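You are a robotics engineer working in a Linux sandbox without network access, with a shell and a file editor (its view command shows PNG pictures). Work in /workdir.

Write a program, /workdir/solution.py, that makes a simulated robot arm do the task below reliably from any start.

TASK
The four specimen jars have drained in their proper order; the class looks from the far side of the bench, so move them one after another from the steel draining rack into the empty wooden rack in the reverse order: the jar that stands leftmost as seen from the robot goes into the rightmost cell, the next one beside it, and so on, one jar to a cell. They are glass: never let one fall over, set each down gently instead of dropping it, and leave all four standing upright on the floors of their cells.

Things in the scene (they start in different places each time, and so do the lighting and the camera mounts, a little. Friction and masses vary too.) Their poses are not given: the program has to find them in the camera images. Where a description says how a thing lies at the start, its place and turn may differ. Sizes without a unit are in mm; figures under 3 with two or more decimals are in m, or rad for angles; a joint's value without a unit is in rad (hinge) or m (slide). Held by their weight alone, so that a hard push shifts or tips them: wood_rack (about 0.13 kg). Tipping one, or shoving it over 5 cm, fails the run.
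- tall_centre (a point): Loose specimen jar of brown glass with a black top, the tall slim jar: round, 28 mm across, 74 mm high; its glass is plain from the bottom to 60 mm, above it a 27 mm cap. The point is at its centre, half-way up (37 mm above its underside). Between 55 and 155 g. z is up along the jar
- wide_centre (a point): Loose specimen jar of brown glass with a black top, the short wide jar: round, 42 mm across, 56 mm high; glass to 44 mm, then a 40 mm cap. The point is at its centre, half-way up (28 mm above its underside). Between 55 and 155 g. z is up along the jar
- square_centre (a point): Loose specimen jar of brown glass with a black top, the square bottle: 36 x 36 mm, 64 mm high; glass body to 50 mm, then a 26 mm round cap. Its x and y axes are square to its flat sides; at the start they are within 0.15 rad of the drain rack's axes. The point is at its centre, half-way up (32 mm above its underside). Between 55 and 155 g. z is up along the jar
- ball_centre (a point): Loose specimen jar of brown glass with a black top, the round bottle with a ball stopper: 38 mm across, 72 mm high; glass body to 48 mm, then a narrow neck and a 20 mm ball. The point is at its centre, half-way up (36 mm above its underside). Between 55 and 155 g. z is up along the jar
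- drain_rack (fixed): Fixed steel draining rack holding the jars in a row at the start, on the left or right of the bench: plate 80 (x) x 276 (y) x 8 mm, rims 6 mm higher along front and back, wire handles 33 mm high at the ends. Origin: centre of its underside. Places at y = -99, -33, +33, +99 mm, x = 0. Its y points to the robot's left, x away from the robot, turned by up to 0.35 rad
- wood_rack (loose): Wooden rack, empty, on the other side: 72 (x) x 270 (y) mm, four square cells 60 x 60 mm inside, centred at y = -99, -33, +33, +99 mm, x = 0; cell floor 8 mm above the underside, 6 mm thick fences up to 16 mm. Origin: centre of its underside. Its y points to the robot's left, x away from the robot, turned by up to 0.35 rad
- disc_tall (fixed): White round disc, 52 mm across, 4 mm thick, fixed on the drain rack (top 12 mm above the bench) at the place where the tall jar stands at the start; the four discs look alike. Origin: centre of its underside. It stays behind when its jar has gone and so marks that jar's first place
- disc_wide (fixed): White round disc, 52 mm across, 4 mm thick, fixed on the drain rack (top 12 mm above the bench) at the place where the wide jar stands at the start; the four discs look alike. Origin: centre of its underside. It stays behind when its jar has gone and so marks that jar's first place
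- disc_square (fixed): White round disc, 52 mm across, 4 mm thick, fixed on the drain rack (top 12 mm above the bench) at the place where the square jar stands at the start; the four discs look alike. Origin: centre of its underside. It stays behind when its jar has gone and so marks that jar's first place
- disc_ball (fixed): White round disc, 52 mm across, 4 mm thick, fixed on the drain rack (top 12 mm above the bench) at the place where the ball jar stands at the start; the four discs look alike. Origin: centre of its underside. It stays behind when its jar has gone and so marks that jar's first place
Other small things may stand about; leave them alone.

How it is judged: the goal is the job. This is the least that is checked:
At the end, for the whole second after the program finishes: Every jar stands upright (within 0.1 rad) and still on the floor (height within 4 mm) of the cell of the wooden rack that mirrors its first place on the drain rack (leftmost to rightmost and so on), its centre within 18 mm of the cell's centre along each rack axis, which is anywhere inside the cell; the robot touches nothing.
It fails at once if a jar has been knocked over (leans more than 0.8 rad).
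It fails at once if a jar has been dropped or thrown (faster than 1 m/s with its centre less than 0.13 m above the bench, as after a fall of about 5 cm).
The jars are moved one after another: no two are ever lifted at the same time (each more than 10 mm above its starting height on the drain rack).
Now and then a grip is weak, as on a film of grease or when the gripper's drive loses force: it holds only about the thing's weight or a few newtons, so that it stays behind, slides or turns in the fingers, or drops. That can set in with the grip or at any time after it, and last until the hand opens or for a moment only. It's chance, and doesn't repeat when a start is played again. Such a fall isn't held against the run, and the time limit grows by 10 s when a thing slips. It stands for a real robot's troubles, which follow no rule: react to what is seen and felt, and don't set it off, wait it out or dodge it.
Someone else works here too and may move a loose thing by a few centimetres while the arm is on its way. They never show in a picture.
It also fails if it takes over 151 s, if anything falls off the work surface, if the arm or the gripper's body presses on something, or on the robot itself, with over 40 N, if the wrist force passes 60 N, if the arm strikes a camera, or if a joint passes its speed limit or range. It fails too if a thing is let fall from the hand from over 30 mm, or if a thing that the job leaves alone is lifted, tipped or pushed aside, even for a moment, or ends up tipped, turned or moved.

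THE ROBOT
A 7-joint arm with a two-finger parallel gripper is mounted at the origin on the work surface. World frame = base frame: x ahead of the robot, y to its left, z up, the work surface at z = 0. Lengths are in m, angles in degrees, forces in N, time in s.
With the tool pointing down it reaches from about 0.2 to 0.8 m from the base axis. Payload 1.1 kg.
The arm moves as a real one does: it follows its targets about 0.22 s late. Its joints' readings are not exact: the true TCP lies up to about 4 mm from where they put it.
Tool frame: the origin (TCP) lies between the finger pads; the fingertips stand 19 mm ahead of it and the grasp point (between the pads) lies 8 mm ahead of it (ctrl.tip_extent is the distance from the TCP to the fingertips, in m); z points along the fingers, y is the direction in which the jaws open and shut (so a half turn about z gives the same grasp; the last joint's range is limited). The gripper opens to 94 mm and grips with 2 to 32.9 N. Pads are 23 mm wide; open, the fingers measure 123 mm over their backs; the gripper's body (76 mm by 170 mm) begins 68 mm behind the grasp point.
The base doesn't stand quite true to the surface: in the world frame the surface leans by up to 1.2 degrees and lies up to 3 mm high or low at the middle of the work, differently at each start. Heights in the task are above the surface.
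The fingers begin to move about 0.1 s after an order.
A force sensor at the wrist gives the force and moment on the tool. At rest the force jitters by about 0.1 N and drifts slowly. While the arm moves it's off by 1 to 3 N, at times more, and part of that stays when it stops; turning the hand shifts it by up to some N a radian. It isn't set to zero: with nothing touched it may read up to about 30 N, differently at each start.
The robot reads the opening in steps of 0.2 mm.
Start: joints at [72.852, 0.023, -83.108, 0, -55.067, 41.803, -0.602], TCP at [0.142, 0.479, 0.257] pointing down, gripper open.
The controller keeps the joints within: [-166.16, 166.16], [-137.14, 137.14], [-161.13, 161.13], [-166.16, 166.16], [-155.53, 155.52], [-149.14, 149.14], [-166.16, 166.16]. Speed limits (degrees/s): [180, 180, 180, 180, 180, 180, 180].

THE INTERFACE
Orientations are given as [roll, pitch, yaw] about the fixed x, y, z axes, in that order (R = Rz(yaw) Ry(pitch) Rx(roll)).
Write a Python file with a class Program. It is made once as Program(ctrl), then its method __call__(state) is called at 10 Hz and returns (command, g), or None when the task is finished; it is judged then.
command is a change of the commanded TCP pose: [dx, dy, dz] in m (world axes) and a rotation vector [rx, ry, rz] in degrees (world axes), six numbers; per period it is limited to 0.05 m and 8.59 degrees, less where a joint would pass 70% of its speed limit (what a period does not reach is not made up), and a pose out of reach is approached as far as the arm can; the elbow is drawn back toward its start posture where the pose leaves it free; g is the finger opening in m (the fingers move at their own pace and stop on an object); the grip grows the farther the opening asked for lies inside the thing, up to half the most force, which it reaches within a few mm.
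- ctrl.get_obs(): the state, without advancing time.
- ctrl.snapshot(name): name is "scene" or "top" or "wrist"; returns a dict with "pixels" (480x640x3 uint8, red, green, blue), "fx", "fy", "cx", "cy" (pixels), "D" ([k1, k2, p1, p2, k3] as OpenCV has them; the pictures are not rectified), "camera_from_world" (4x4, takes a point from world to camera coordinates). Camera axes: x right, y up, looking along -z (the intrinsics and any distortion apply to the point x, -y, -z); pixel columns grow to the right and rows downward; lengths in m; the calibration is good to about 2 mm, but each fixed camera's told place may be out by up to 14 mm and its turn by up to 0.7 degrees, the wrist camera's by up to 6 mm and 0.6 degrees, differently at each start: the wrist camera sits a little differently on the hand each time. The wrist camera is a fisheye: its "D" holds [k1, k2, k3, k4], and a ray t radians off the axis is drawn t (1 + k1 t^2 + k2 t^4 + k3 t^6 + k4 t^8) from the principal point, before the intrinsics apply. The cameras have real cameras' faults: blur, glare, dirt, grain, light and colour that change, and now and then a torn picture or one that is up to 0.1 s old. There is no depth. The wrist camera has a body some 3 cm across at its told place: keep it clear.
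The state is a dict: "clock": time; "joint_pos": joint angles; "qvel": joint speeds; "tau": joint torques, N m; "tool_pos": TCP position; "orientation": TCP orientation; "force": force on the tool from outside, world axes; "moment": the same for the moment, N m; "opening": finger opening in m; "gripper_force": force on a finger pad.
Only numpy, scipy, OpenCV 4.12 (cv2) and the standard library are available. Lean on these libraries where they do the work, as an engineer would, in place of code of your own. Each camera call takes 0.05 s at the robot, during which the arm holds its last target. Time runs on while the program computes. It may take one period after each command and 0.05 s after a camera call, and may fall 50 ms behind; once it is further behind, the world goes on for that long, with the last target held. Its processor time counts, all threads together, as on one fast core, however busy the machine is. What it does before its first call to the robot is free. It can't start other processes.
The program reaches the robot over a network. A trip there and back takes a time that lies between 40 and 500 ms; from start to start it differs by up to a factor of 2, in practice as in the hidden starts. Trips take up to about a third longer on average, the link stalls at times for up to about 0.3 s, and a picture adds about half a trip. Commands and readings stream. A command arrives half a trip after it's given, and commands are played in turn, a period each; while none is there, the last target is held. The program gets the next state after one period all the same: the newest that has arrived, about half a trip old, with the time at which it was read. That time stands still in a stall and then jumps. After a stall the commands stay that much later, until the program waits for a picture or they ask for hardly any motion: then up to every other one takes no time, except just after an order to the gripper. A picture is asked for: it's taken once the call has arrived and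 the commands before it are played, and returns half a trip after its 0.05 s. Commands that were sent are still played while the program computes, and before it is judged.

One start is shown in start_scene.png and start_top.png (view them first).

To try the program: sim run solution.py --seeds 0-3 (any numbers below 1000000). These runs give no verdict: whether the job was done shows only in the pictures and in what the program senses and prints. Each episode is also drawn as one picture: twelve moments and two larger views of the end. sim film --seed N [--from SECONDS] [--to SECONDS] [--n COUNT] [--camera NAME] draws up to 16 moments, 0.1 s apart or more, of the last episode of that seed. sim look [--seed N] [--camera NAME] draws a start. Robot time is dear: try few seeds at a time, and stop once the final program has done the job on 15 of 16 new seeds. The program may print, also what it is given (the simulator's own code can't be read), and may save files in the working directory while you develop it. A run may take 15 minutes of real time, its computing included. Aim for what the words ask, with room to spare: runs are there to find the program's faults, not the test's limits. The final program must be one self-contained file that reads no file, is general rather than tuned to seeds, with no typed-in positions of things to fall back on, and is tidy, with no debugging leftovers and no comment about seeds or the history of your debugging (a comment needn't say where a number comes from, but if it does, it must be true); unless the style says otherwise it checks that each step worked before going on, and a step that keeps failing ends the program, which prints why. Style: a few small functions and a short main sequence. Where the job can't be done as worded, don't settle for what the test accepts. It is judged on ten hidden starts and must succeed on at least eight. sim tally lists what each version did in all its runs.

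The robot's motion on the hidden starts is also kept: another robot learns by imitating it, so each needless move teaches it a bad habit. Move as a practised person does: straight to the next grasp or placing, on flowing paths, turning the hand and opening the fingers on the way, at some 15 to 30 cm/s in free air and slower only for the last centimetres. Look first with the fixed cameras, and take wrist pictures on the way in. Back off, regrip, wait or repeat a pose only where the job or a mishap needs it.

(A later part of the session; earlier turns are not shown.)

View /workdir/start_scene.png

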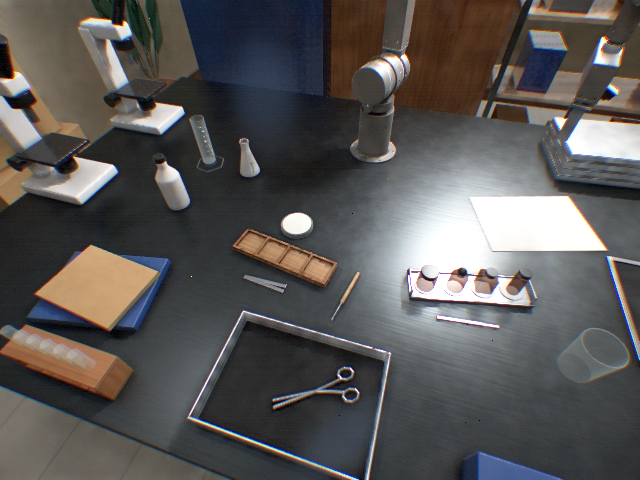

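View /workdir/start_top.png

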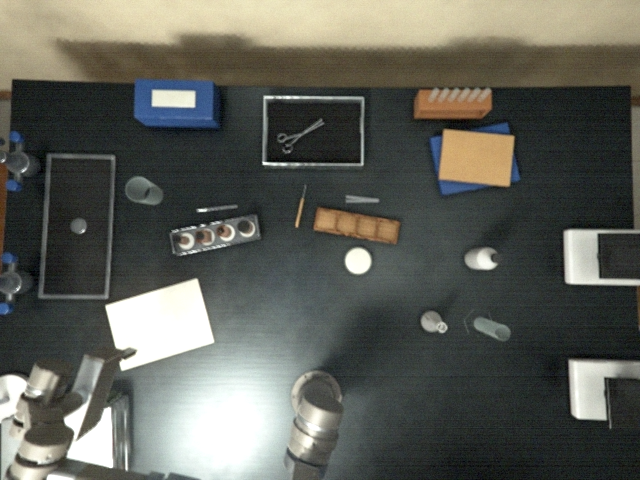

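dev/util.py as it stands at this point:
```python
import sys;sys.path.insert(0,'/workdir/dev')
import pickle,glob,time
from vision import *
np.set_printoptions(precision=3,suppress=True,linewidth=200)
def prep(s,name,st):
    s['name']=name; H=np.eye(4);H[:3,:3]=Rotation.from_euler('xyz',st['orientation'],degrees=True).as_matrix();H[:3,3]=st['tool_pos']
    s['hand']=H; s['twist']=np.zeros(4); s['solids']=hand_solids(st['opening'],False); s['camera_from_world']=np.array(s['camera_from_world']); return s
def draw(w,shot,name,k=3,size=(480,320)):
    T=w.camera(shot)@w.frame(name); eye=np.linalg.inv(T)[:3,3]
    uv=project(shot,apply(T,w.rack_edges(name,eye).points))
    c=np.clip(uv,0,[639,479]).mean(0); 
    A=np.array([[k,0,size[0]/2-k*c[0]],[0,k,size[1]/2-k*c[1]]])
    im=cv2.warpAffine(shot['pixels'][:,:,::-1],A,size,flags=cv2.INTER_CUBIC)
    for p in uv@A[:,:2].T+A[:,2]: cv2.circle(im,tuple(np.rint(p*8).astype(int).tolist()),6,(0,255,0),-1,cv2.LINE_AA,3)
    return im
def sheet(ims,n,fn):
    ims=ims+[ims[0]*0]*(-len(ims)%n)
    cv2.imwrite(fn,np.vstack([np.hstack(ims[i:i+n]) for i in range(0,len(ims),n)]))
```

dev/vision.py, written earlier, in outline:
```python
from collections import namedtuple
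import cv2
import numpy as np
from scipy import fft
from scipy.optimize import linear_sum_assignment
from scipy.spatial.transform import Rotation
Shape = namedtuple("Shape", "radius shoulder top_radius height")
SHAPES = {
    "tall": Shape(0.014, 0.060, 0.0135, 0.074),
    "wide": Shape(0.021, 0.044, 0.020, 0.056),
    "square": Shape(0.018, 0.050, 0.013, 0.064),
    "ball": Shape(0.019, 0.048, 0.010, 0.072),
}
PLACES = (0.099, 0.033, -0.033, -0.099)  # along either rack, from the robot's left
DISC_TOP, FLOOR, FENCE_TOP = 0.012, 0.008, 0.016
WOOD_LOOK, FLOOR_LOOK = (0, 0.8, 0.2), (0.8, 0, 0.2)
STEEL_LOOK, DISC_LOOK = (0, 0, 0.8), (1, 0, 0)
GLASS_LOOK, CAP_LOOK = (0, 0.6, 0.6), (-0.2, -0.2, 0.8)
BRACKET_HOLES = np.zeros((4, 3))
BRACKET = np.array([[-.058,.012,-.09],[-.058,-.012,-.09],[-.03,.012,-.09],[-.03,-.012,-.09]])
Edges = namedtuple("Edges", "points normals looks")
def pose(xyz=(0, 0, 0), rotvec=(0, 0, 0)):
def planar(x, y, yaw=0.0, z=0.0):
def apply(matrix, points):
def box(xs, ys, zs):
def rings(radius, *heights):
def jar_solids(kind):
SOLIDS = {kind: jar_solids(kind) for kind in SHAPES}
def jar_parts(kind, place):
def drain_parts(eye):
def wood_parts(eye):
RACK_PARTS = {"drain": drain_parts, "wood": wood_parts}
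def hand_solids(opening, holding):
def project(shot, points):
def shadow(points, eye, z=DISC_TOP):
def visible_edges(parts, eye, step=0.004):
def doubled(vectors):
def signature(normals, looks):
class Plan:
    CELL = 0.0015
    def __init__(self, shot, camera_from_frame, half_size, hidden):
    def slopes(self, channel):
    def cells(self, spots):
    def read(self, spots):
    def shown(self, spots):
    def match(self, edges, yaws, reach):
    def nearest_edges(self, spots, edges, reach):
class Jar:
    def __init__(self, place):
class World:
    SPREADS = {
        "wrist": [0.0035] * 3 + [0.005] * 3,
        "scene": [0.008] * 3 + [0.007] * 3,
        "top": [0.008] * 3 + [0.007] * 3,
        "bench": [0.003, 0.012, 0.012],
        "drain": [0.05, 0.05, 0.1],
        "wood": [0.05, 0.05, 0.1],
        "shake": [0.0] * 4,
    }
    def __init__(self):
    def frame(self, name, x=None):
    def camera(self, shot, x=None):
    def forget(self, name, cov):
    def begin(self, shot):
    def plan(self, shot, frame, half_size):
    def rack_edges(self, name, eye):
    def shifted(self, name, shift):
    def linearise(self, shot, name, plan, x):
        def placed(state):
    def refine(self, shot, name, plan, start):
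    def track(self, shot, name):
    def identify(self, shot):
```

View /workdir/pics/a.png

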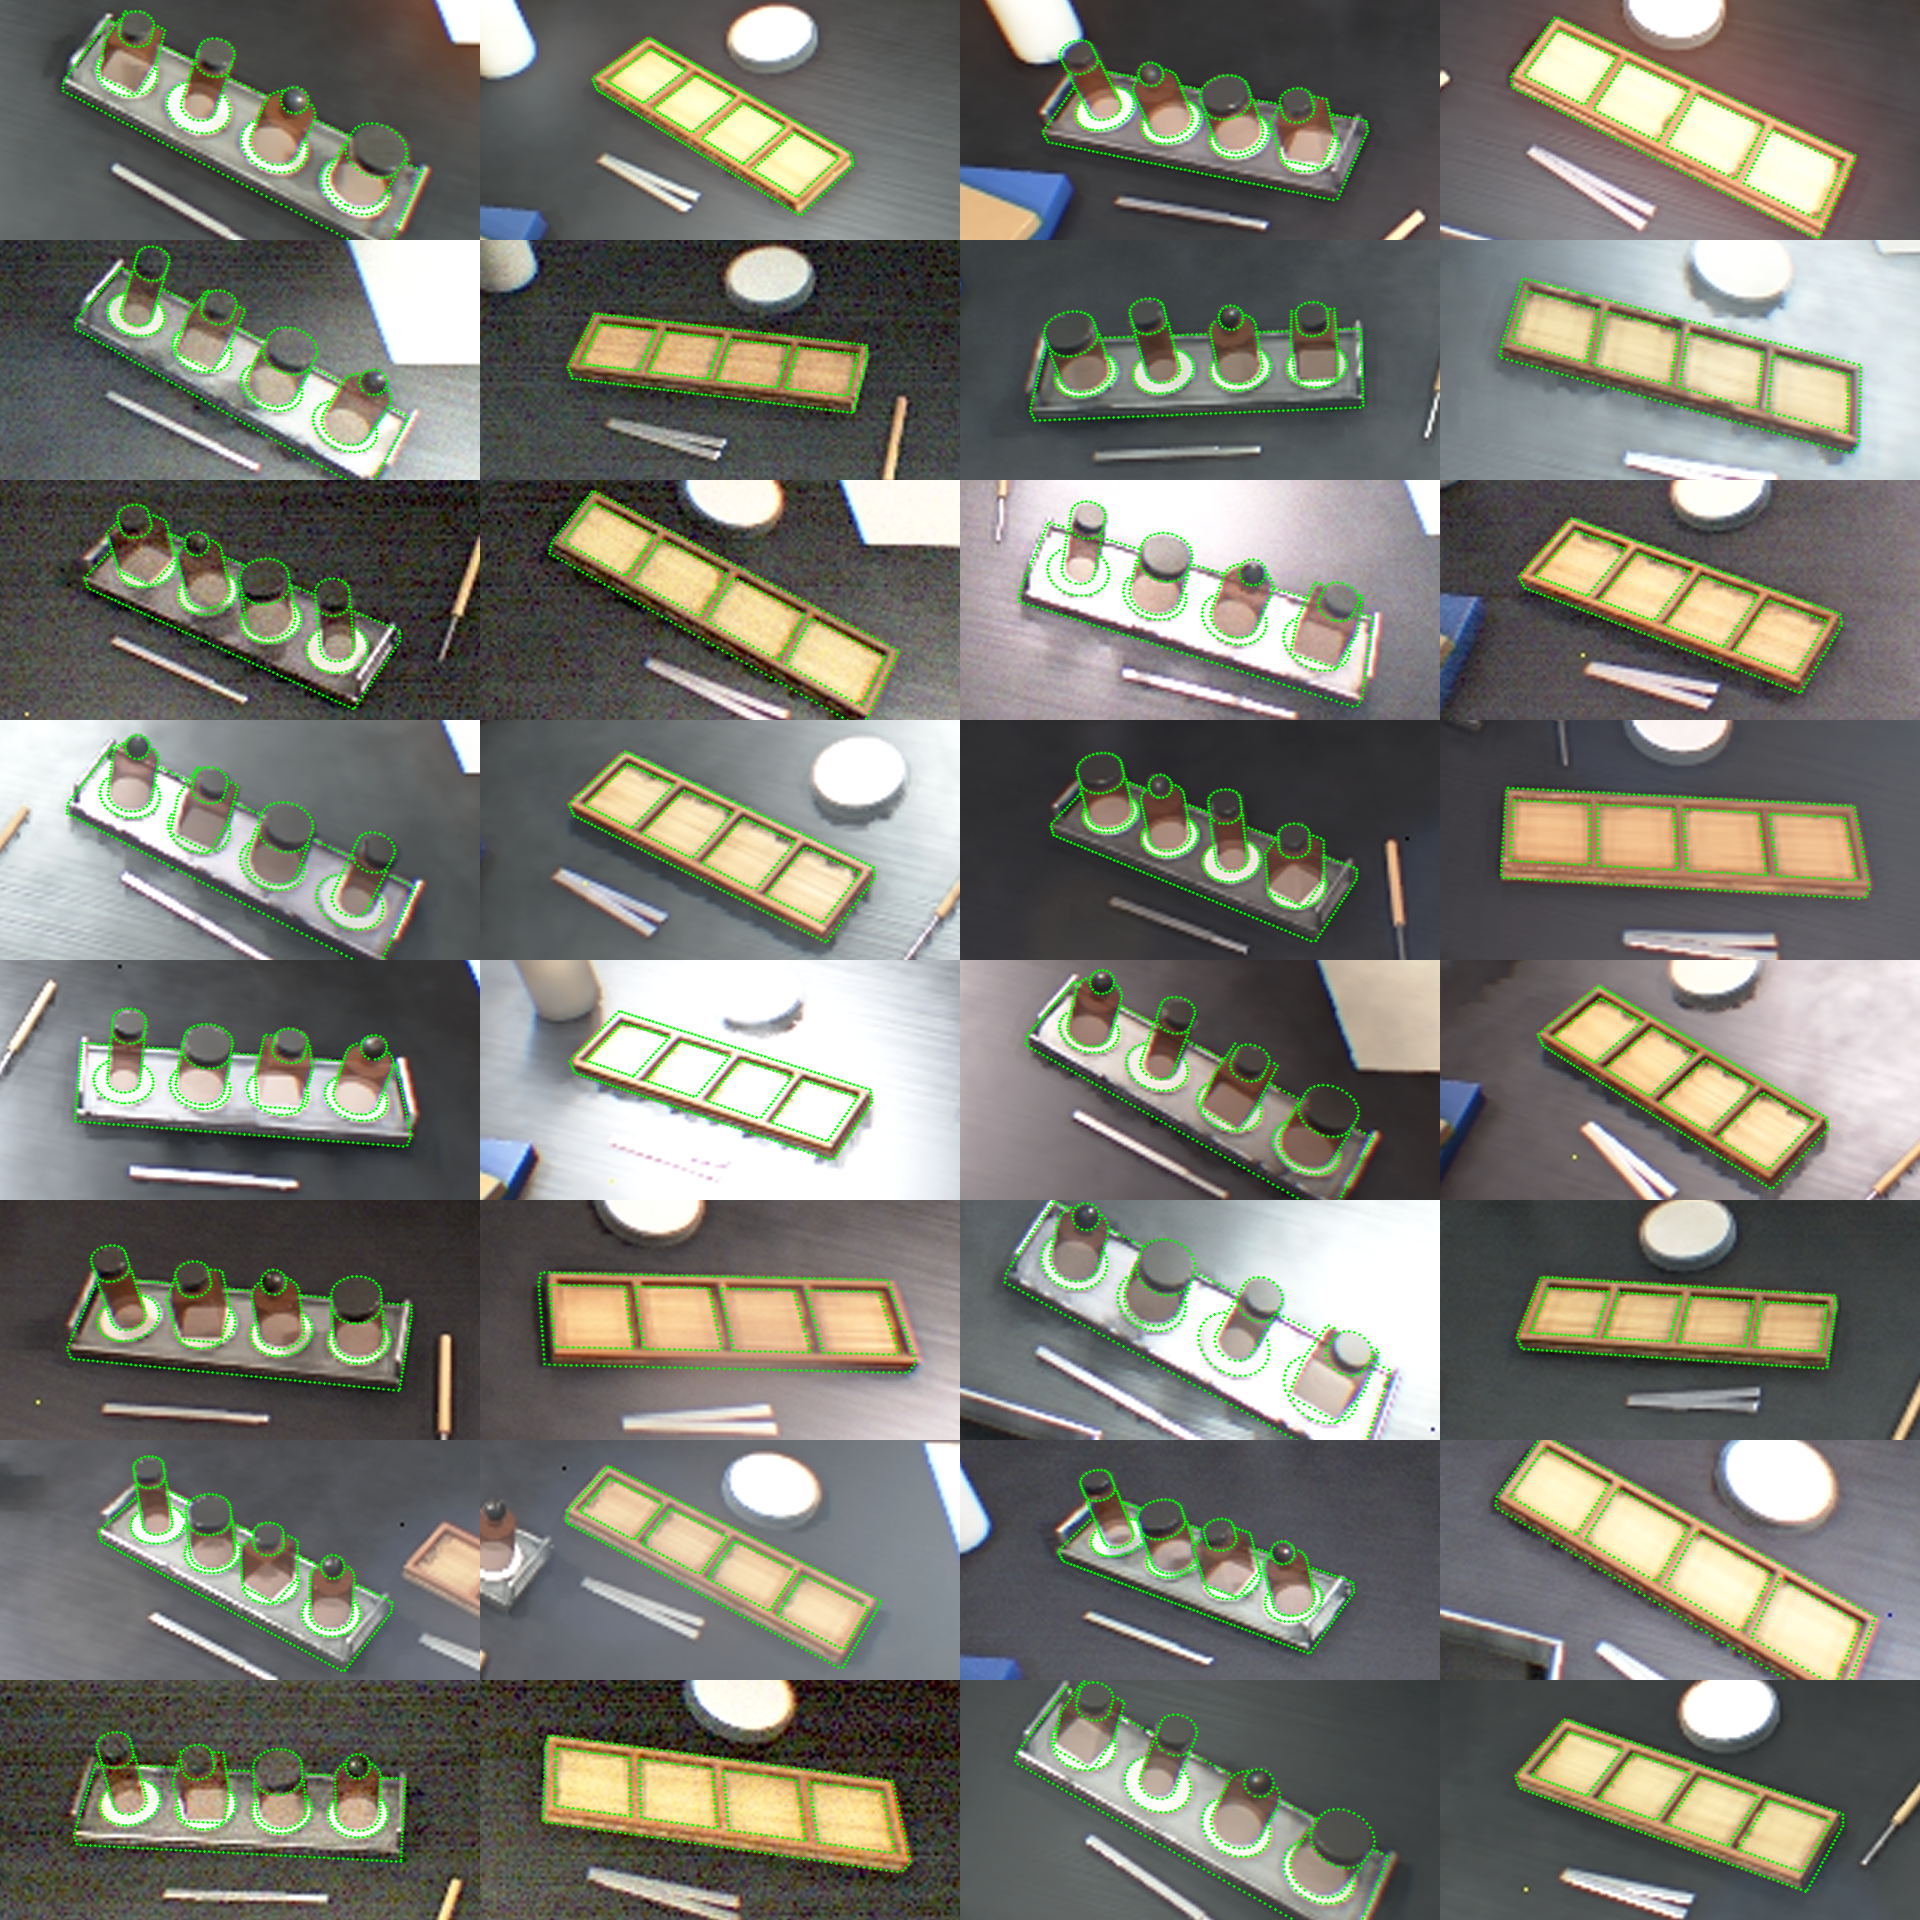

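```bash
cd /workdir; cat > dev/t2.py <<'E'
from util import *
import vision
d=pickle.load(open(sorted(glob.glob('data/s*.pkl'))[0],'rb')); s=prep(d['wrist'],'wrist',d['st'])
M=np.linalg.inv(s['hand'])@np.linalg.inv(s['camera_from_world'])
def rays(s,uv):
    K=np.array([[s["fx"],0,s["cx"]],[0,s["fy"],s["cy"]],[0,0,1.]])
    p=cv2.fisheye.undistortPoints(np.array(uv,float).reshape(-1,1,2),K,np.array(s['D']))[:,0]
    return np.c_[p[:,0],-p[:,1],-np.ones(len(p))]
vision.BRACKET=apply(M,rays(s,[(270,215),(430,215),(270,380),(430,380)])*.12)
ims=[];res={}
for f in sorted(glob.glob('data/f_*')):
    d=pickle.load(open(f,'rb')); S=[prep(s,s['name'],s['st']) for s in d['shots']]
    w=World(); w.find_racks(S[1:3])
    for s in [S[2],S[1],S[0]]+S[3:]:
        w.begin(s); o=''
        for n in ('wood','drain'):
            w.info=None; w.track(s,n); o+='  %s '%n+('%3d %.2f %s %.1f q %.2f'%w.info if w.info else '-')
        w.identify(s)
        if s['name']=='wrist': print(o, w.x[:6]*1000, w.x[-4:]*1000)
    print(f,w.x[:6]*1000,np.sqrt(np.diag(w.cov))[:6]*1000,w.x[18:21]*1000)
    res[f]=w.x[:6]
    W=[s for s in S if s['name']=='wrist']; w.x[-4:]=0
    ims+=[draw(w,W[3],'drain',1.8,(300,480)),draw(w,W[6],'drain',1.8,(300,480)),draw(w,W[7],'wood',1.8,(300,480))]
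sheet(ims,6,'pics/a.png'); pickle.dump(res,open('data/cal.pk','wb'))
E
export OMP_NUM_THREADS=1 OPENBLAS_NUM_THREADS=1; python3 dev/t2.py
```

View /workdir/pics/a.png

```text
  wood  84 0.47 [0.    0.003 0.   ] 0.1 q 0.56  drain - [-0.388  0.485  0.075  0.023 -0.899  0.813] [ 0.009 -0.023  0.002 -0.042]
  wood 187 0.42 [0.003 0.006 0.   ] 1.7 q 0.59  drain 315 0.37 [0. 0. 0.] 0.0 q 0.61 [ 0.962  0.533  1.773 -0.109 -0.024 -3.867] [-0.109 -0.281 -0.115 -0.052]
  wood 245 0.40 [0. 0. 0.] 0.0 q 0.60  drain 154 0.37 [0. 0. 0.] 0.0 q 0.66 [ 2.234  0.876  1.959 -2.111  0.547 -3.426] [-0.318 -0.118 -0.009 -0.201]
  wood -  drain 371 0.36 [0. 0. 0.] 0.0 q 0.59 [ 2.256  0.969  1.845 -2.335  0.35  -4.044] [-0.117 -0.425 -0.066  0.136]
  wood 396 0.45 [0.    0.003 0.   ] 0.5 q 0.64  drain 261 0.37 [0. 0. 0.] 0.0 q 0.57 [ 0.307 -0.235  1.614 -3.424  0.516 -4.445] [ 0.035 -0.186 -0.042  0.117]
  wood -  drain 192 0.30 [0. 0. 0.] 0.0 q 0.46 [ 0.505  0.538  1.617 -4.443  1.089 -4.32 ] [-0.028  0.124  0.503 -0.024]
  wood -  drain 327 0.30 [0. 0. 0.] 0.0 q 0.49 [ 0.506  0.972  1.825 -5.402  1.646 -3.986] [-0.214  0.403 -0.124 -0.353]
  wood 230 0.27 [-0.003  0.     0.   ] 0.9 q 0.37  drain 332 0.31 [ 0.    -0.003  0.   ] 0.9 q 0.54 [ 0.621  1.222  2.072 -6.16   1.561 -4.333] [ 0.289  0.466 -0.63  -0.273]
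  wood  73 0.25 [ 0.003 -0.003 -0.035] 4.8 q 0.39  drain 505 0.29 [0. 0. 0.] 0.0 q 0.45 [ 0.685  1.406  2.076 -5.941  1.683 -4.086] [-0.039  1.044 -0.237  0.424]
  wood 163 0.40 [-0.003  0.     0.   ] 0.9 q 0.52  drain - [ 0.713  1.176  1.965 -5.607  1.404 -3.99 ] [ 0.914  1.032  0.18  -0.21 ]
  wood 243 0.27 [0. 0. 0.] 0.0 q 0.46  drain - [ 0.714  1.135  1.902 -5.581  1.452 -3.882] [ 0.063  0.332  0.632 -0.045]
  wood  77 0.27 [ 0.    -0.003  0.   ] 0.9 q 0.45  drain - [ 0.688  0.932  1.88  -5.444  1.51  -3.492] [-0.307  1.114  0.038 -0.005]
data/f_577_201.pkl [ 0.692  0.928  1.819 -5.394  1.527 -3.509] [0.461 0.693 2.081 1.516 1.259 1.23 ] [  2.048 -10.346  -4.384]
  wood -  drain 248 0.23 [ 0.015 -0.009  0.   ] 2.3 q 0.42 [ 0.451 -1.98   3.186 -1.967 -3.275 -2.97 ] [-0.005  0.048 -0.143  0.083]
  wood -  drain 272 0.27 [0.    0.003 0.   ] 0.5 q 0.44 [ 0.537 -1.828  5.273 -1.535  1.296 -5.728] [-0.193 -0.209 -0.24  -0.105]
  wood -  drain  96 0.29 [0.    0.003 0.   ] 0.9 q 0.54 [ 0.701 -1.236  5.001 -4.093  0.456 -7.077] [-0.254 -0.623  0.284 -0.031]
  wood -  drain 364 0.30 [0. 0. 0.] 0.0 q 0.51 [ 0.711 -1.449  4.489 -2.062  0.192 -7.269] [-0.031  0.331  0.027  0.07 ]
  wood -  drain 228 0.31 [0. 0. 0.] 0.0 q 0.49 [ 1.028 -1.893  4.392 -2.911  1.302 -6.765] [ 0.03  -0.001 -0.3   -0.049]
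  wood 170 0.44 [ 0.    -0.003  0.   ] 0.4 q 0.59  drain 273 0.35 [0. 0. 0.] 0.0 q 0.54 [ 1.482 -2.064  4.915 -0.084  0.128 -7.409] [ 0.17   0.1   -0.072 -0.345]
  wood -  drain 370 0.32 [0. 0. 0.] 0.0 q 0.53 [ 0.987 -2.159  4.643  0.424 -0.909 -7.609] [-0.276  0.102  0.381 -0.203]
  wood 240 0.32 [-0.003  0.     0.   ] 0.8 q 0.40  drain - [ 0.957 -2.201  4.535  0.883 -1.244 -7.093] [0.278 0.127 0.094 0.015]
  wood  85 0.30 [-0.003  0.     0.   ] 0.9 q 0.38  drain - [ 0.881 -2.331  4.221  1.765 -1.633 -7.046] [ 0.208 -0.108  0.431  0.052]
  wood 218 0.29 [0. 0. 0.] 0.0 q 0.50  drain 411 0.33 [0. 0. 0.] 0.0 q 0.46 [ 0.884 -2.166  4.525  0.589 -1.265 -6.843] [ 0.15  -0.174 -0.457  0.182]
  wood 239 0.37 [0. 0. 0.] 0.0 q 0.60  drain - [ 1.073 -2.292  4.45   0.826 -1.172 -7.394] [-0.684  0.411  0.203  0.259]
  wood  75 0.41 [0. 0. 0.] 0.0 q 0.51  drain 107 0.29 [0.003 0.    0.   ] 0.9 q 0.50 [ 1.096 -2.441  4.325  1.437 -1.063 -7.745] [-0.037  0.151  0.444  0.533]
data/f_581_-230.pkl [ 1.093 -2.426  4.256  1.437 -1.074 -7.737] [0.401 0.741 2.074 1.784 1.051 1.038] [ 3.763 -0.044 -2.252]
  wood -  drain 163 0.34 [ 0.009 -0.009  0.   ] 1.3 q 0.50 [ 0.779 -1.366  0.328 -0.962 -1.293 -1.871] [-0.016  0.056 -0.027  0.063]
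  wood -  drain 288 0.32 [-0.003  0.003  0.   ] 0.7 q 0.52 [-0.329 -0.991  0.42  -1.069 -3.235 -5.692] [ 0.101 -0.087  0.049  0.095]
  wood -  drain 126 0.38 [0. 0. 0.] 0.0 q 0.60 [-0.321 -1.311 -0.02   1.365 -3.655 -5.501] [-0.082  0.325  0.085  0.026]
  wood -  drain 374 0.34 [0. 0. 0.] 0.0 q 0.53 [-0.259 -1.248 -0.148  0.805 -3.82  -5.402] [ 0.096 -0.296  0.066 -0.15 ]
  wood -  drain 258 0.34 [0.003 0.    0.   ] 0.6 q 0.49 [-0.507  0.914  0.332  2.035 -4.473 -5.764] [-0.129  0.08   0.185 -0.001]
  wood 142 0.46 [ 0.003 -0.003  0.   ] 0.9 q 0.60  drain 233 0.33 [-0.003 -0.003  0.   ] 1.7 q 0.53 [ 0.068  1.801  0.918  3.125 -5.034 -5.653] [ 0.184  0.249 -0.206 -0.427]
  wood -  drain 351 0.33 [0. 0. 0.] 0.0 q 0.50 [-0.083  1.536  1.026  3.552 -5.025 -5.479] [-0.241  0.034 -0.387 -0.146]
  wood 230 0.27 [-0.003 -0.006  0.   ] 4.3 q 0.41  drain - [-0.195  1.963  0.91   3.783 -5.646 -4.266] [0.66  1.015 0.214 0.027]
  wood  76 0.30 [ 0.003  0.003 -0.035] 4.8 q 0.40  drain - [-0.089  1.719  0.894  3.901 -5.585 -4.041] [-0.05  -1.228 -0.113  0.021]
  wood 190 0.25 [-0.003  0.003  0.   ] 1.8 q 0.46  drain 104 0.30 [ 0.    -0.003  0.   ] 0.6 q 0.38 [-0.49   1.695  0.977  3.303 -6.157 -3.365] [ 0.66  -0.882 -0.211 -0.142]
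  wood 240 0.26 [ 0.    -0.003  0.   ] 0.9 q 0.42  drain - [-0.606  1.435  1.058  2.872 -6.226 -2.866] [ 0.359  1.401 -0.267 -0.062]
  wood  75 0.22 [0.003 0.003 0.035] 4.8 q 0.36  drain 124 0.27 [0.    0.003 0.   ] 0.9 q 0.44 [-0.497  1.46   1.136  3.406 -5.961 -3.264] [-0.377 -1.396 -0.436  0.293]
data/f_585_-299.pkl [-0.498  1.453  1.136  3.433 -5.943 -3.261] [0.407 0.748 2.075 1.764 1.053 1.021] [ 1.791 -6.069 -4.426]
  wood 244 0.49 [ 0.006 -0.006  0.   ] 0.6 q 0.64  drain - [ 1.817 -0.005 -0.475  0.256 -0.346  0.205] [-0.068  0.025  0.018 -0.001]
  wood  87 0.38 [0. 0. 0.] 0.0 q 0.45  drain 273 0.34 [ 0.003 -0.003  0.03 ] 3.1 q 0.58 [ 1.992 -1.159  0.411  1.677  1.437  2.201] [-0.089  0.042 -0.074 -0.066]
  wood 154 0.38 [-0.003 -0.003  0.   ] 1.6 q 0.50  drain  92 0.34 [0. 0. 0.] 0.0 q 0.54 [ 2.154 -1.017  0.387  1.995  0.936  2.405] [ 0.071  0.315  0.147 -0.063]
  wood -  drain 337 0.32 [0. 0. 0.] 0.0 q 0.52 [ 2.301 -0.943  0.385  2.138  1.142  2.707] [-0.149 -0.046 -0.07  -0.163]
  wood 321 0.44 [ 0.    -0.003  0.   ] 0.5 q 0.62  drain 227 0.35 [0. 0. 0.] 0.0 q 0.54 [ 0.935 -1.232  0.18   1.861 -1.047  0.869] [-0.    -0.096  0.327  0.36 ]
  wood -  drain 278 0.39 [0. 0. 0.] 0.0 q 0.60 [ 1.225 -1.086 -0.018  1.891 -0.638  1.177] [ 0.036  0.037  0.301 -0.045]
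  wood -  drain 367 0.37 [0. 0. 0.] 0.0 q 0.64 [ 0.983 -1.338 -0.173  2.595 -0.872  1.169] [-0.205 -0.09   0.15   0.095]
  wood 251 0.32 [0. 0. 0.] 0.0 q 0.52  drain - [ 0.996 -1.41  -0.255  2.857 -1.005  0.877] [ 0.156 -0.064  0.258  0.12 ]
  wood  99 0.29 [0. 0. 0.] 0.0 q 0.52  drain 158 0.30 [-0.003  0.    -0.03 ] 3.1 q 0.46 [ 0.935 -1.371 -0.262  3.13  -1.23   0.601] [0.1   0.405 0.046 0.167]
  wood 210 0.28 [0. 0. 0.] 0.0 q 0.53  drain - [ 0.831 -1.644 -0.414  4.014 -1.64   0.355] [0.351 0.375 0.153 0.274]
  wood 233 0.31 [0. 0. 0.] 0.0 q 0.49  drain - [ 0.846 -1.764 -0.516  4.37  -1.666  0.467] [-0.124  0.18   0.481  0.068]
  wood  65 0.30 [0.003 0.    0.035] 3.9 q 0.43  drain - [ 0.866 -1.876 -0.57   4.586 -1.658  0.65 ] [-0.233  0.342  0.156  0.035]
data/f_585_301.pkl [ 0.882 -1.878 -0.572  4.591 -1.64   0.664] [0.472 0.745 2.078 1.729 1.304 1.151] [ 0.009 -6.368 13.001]
```

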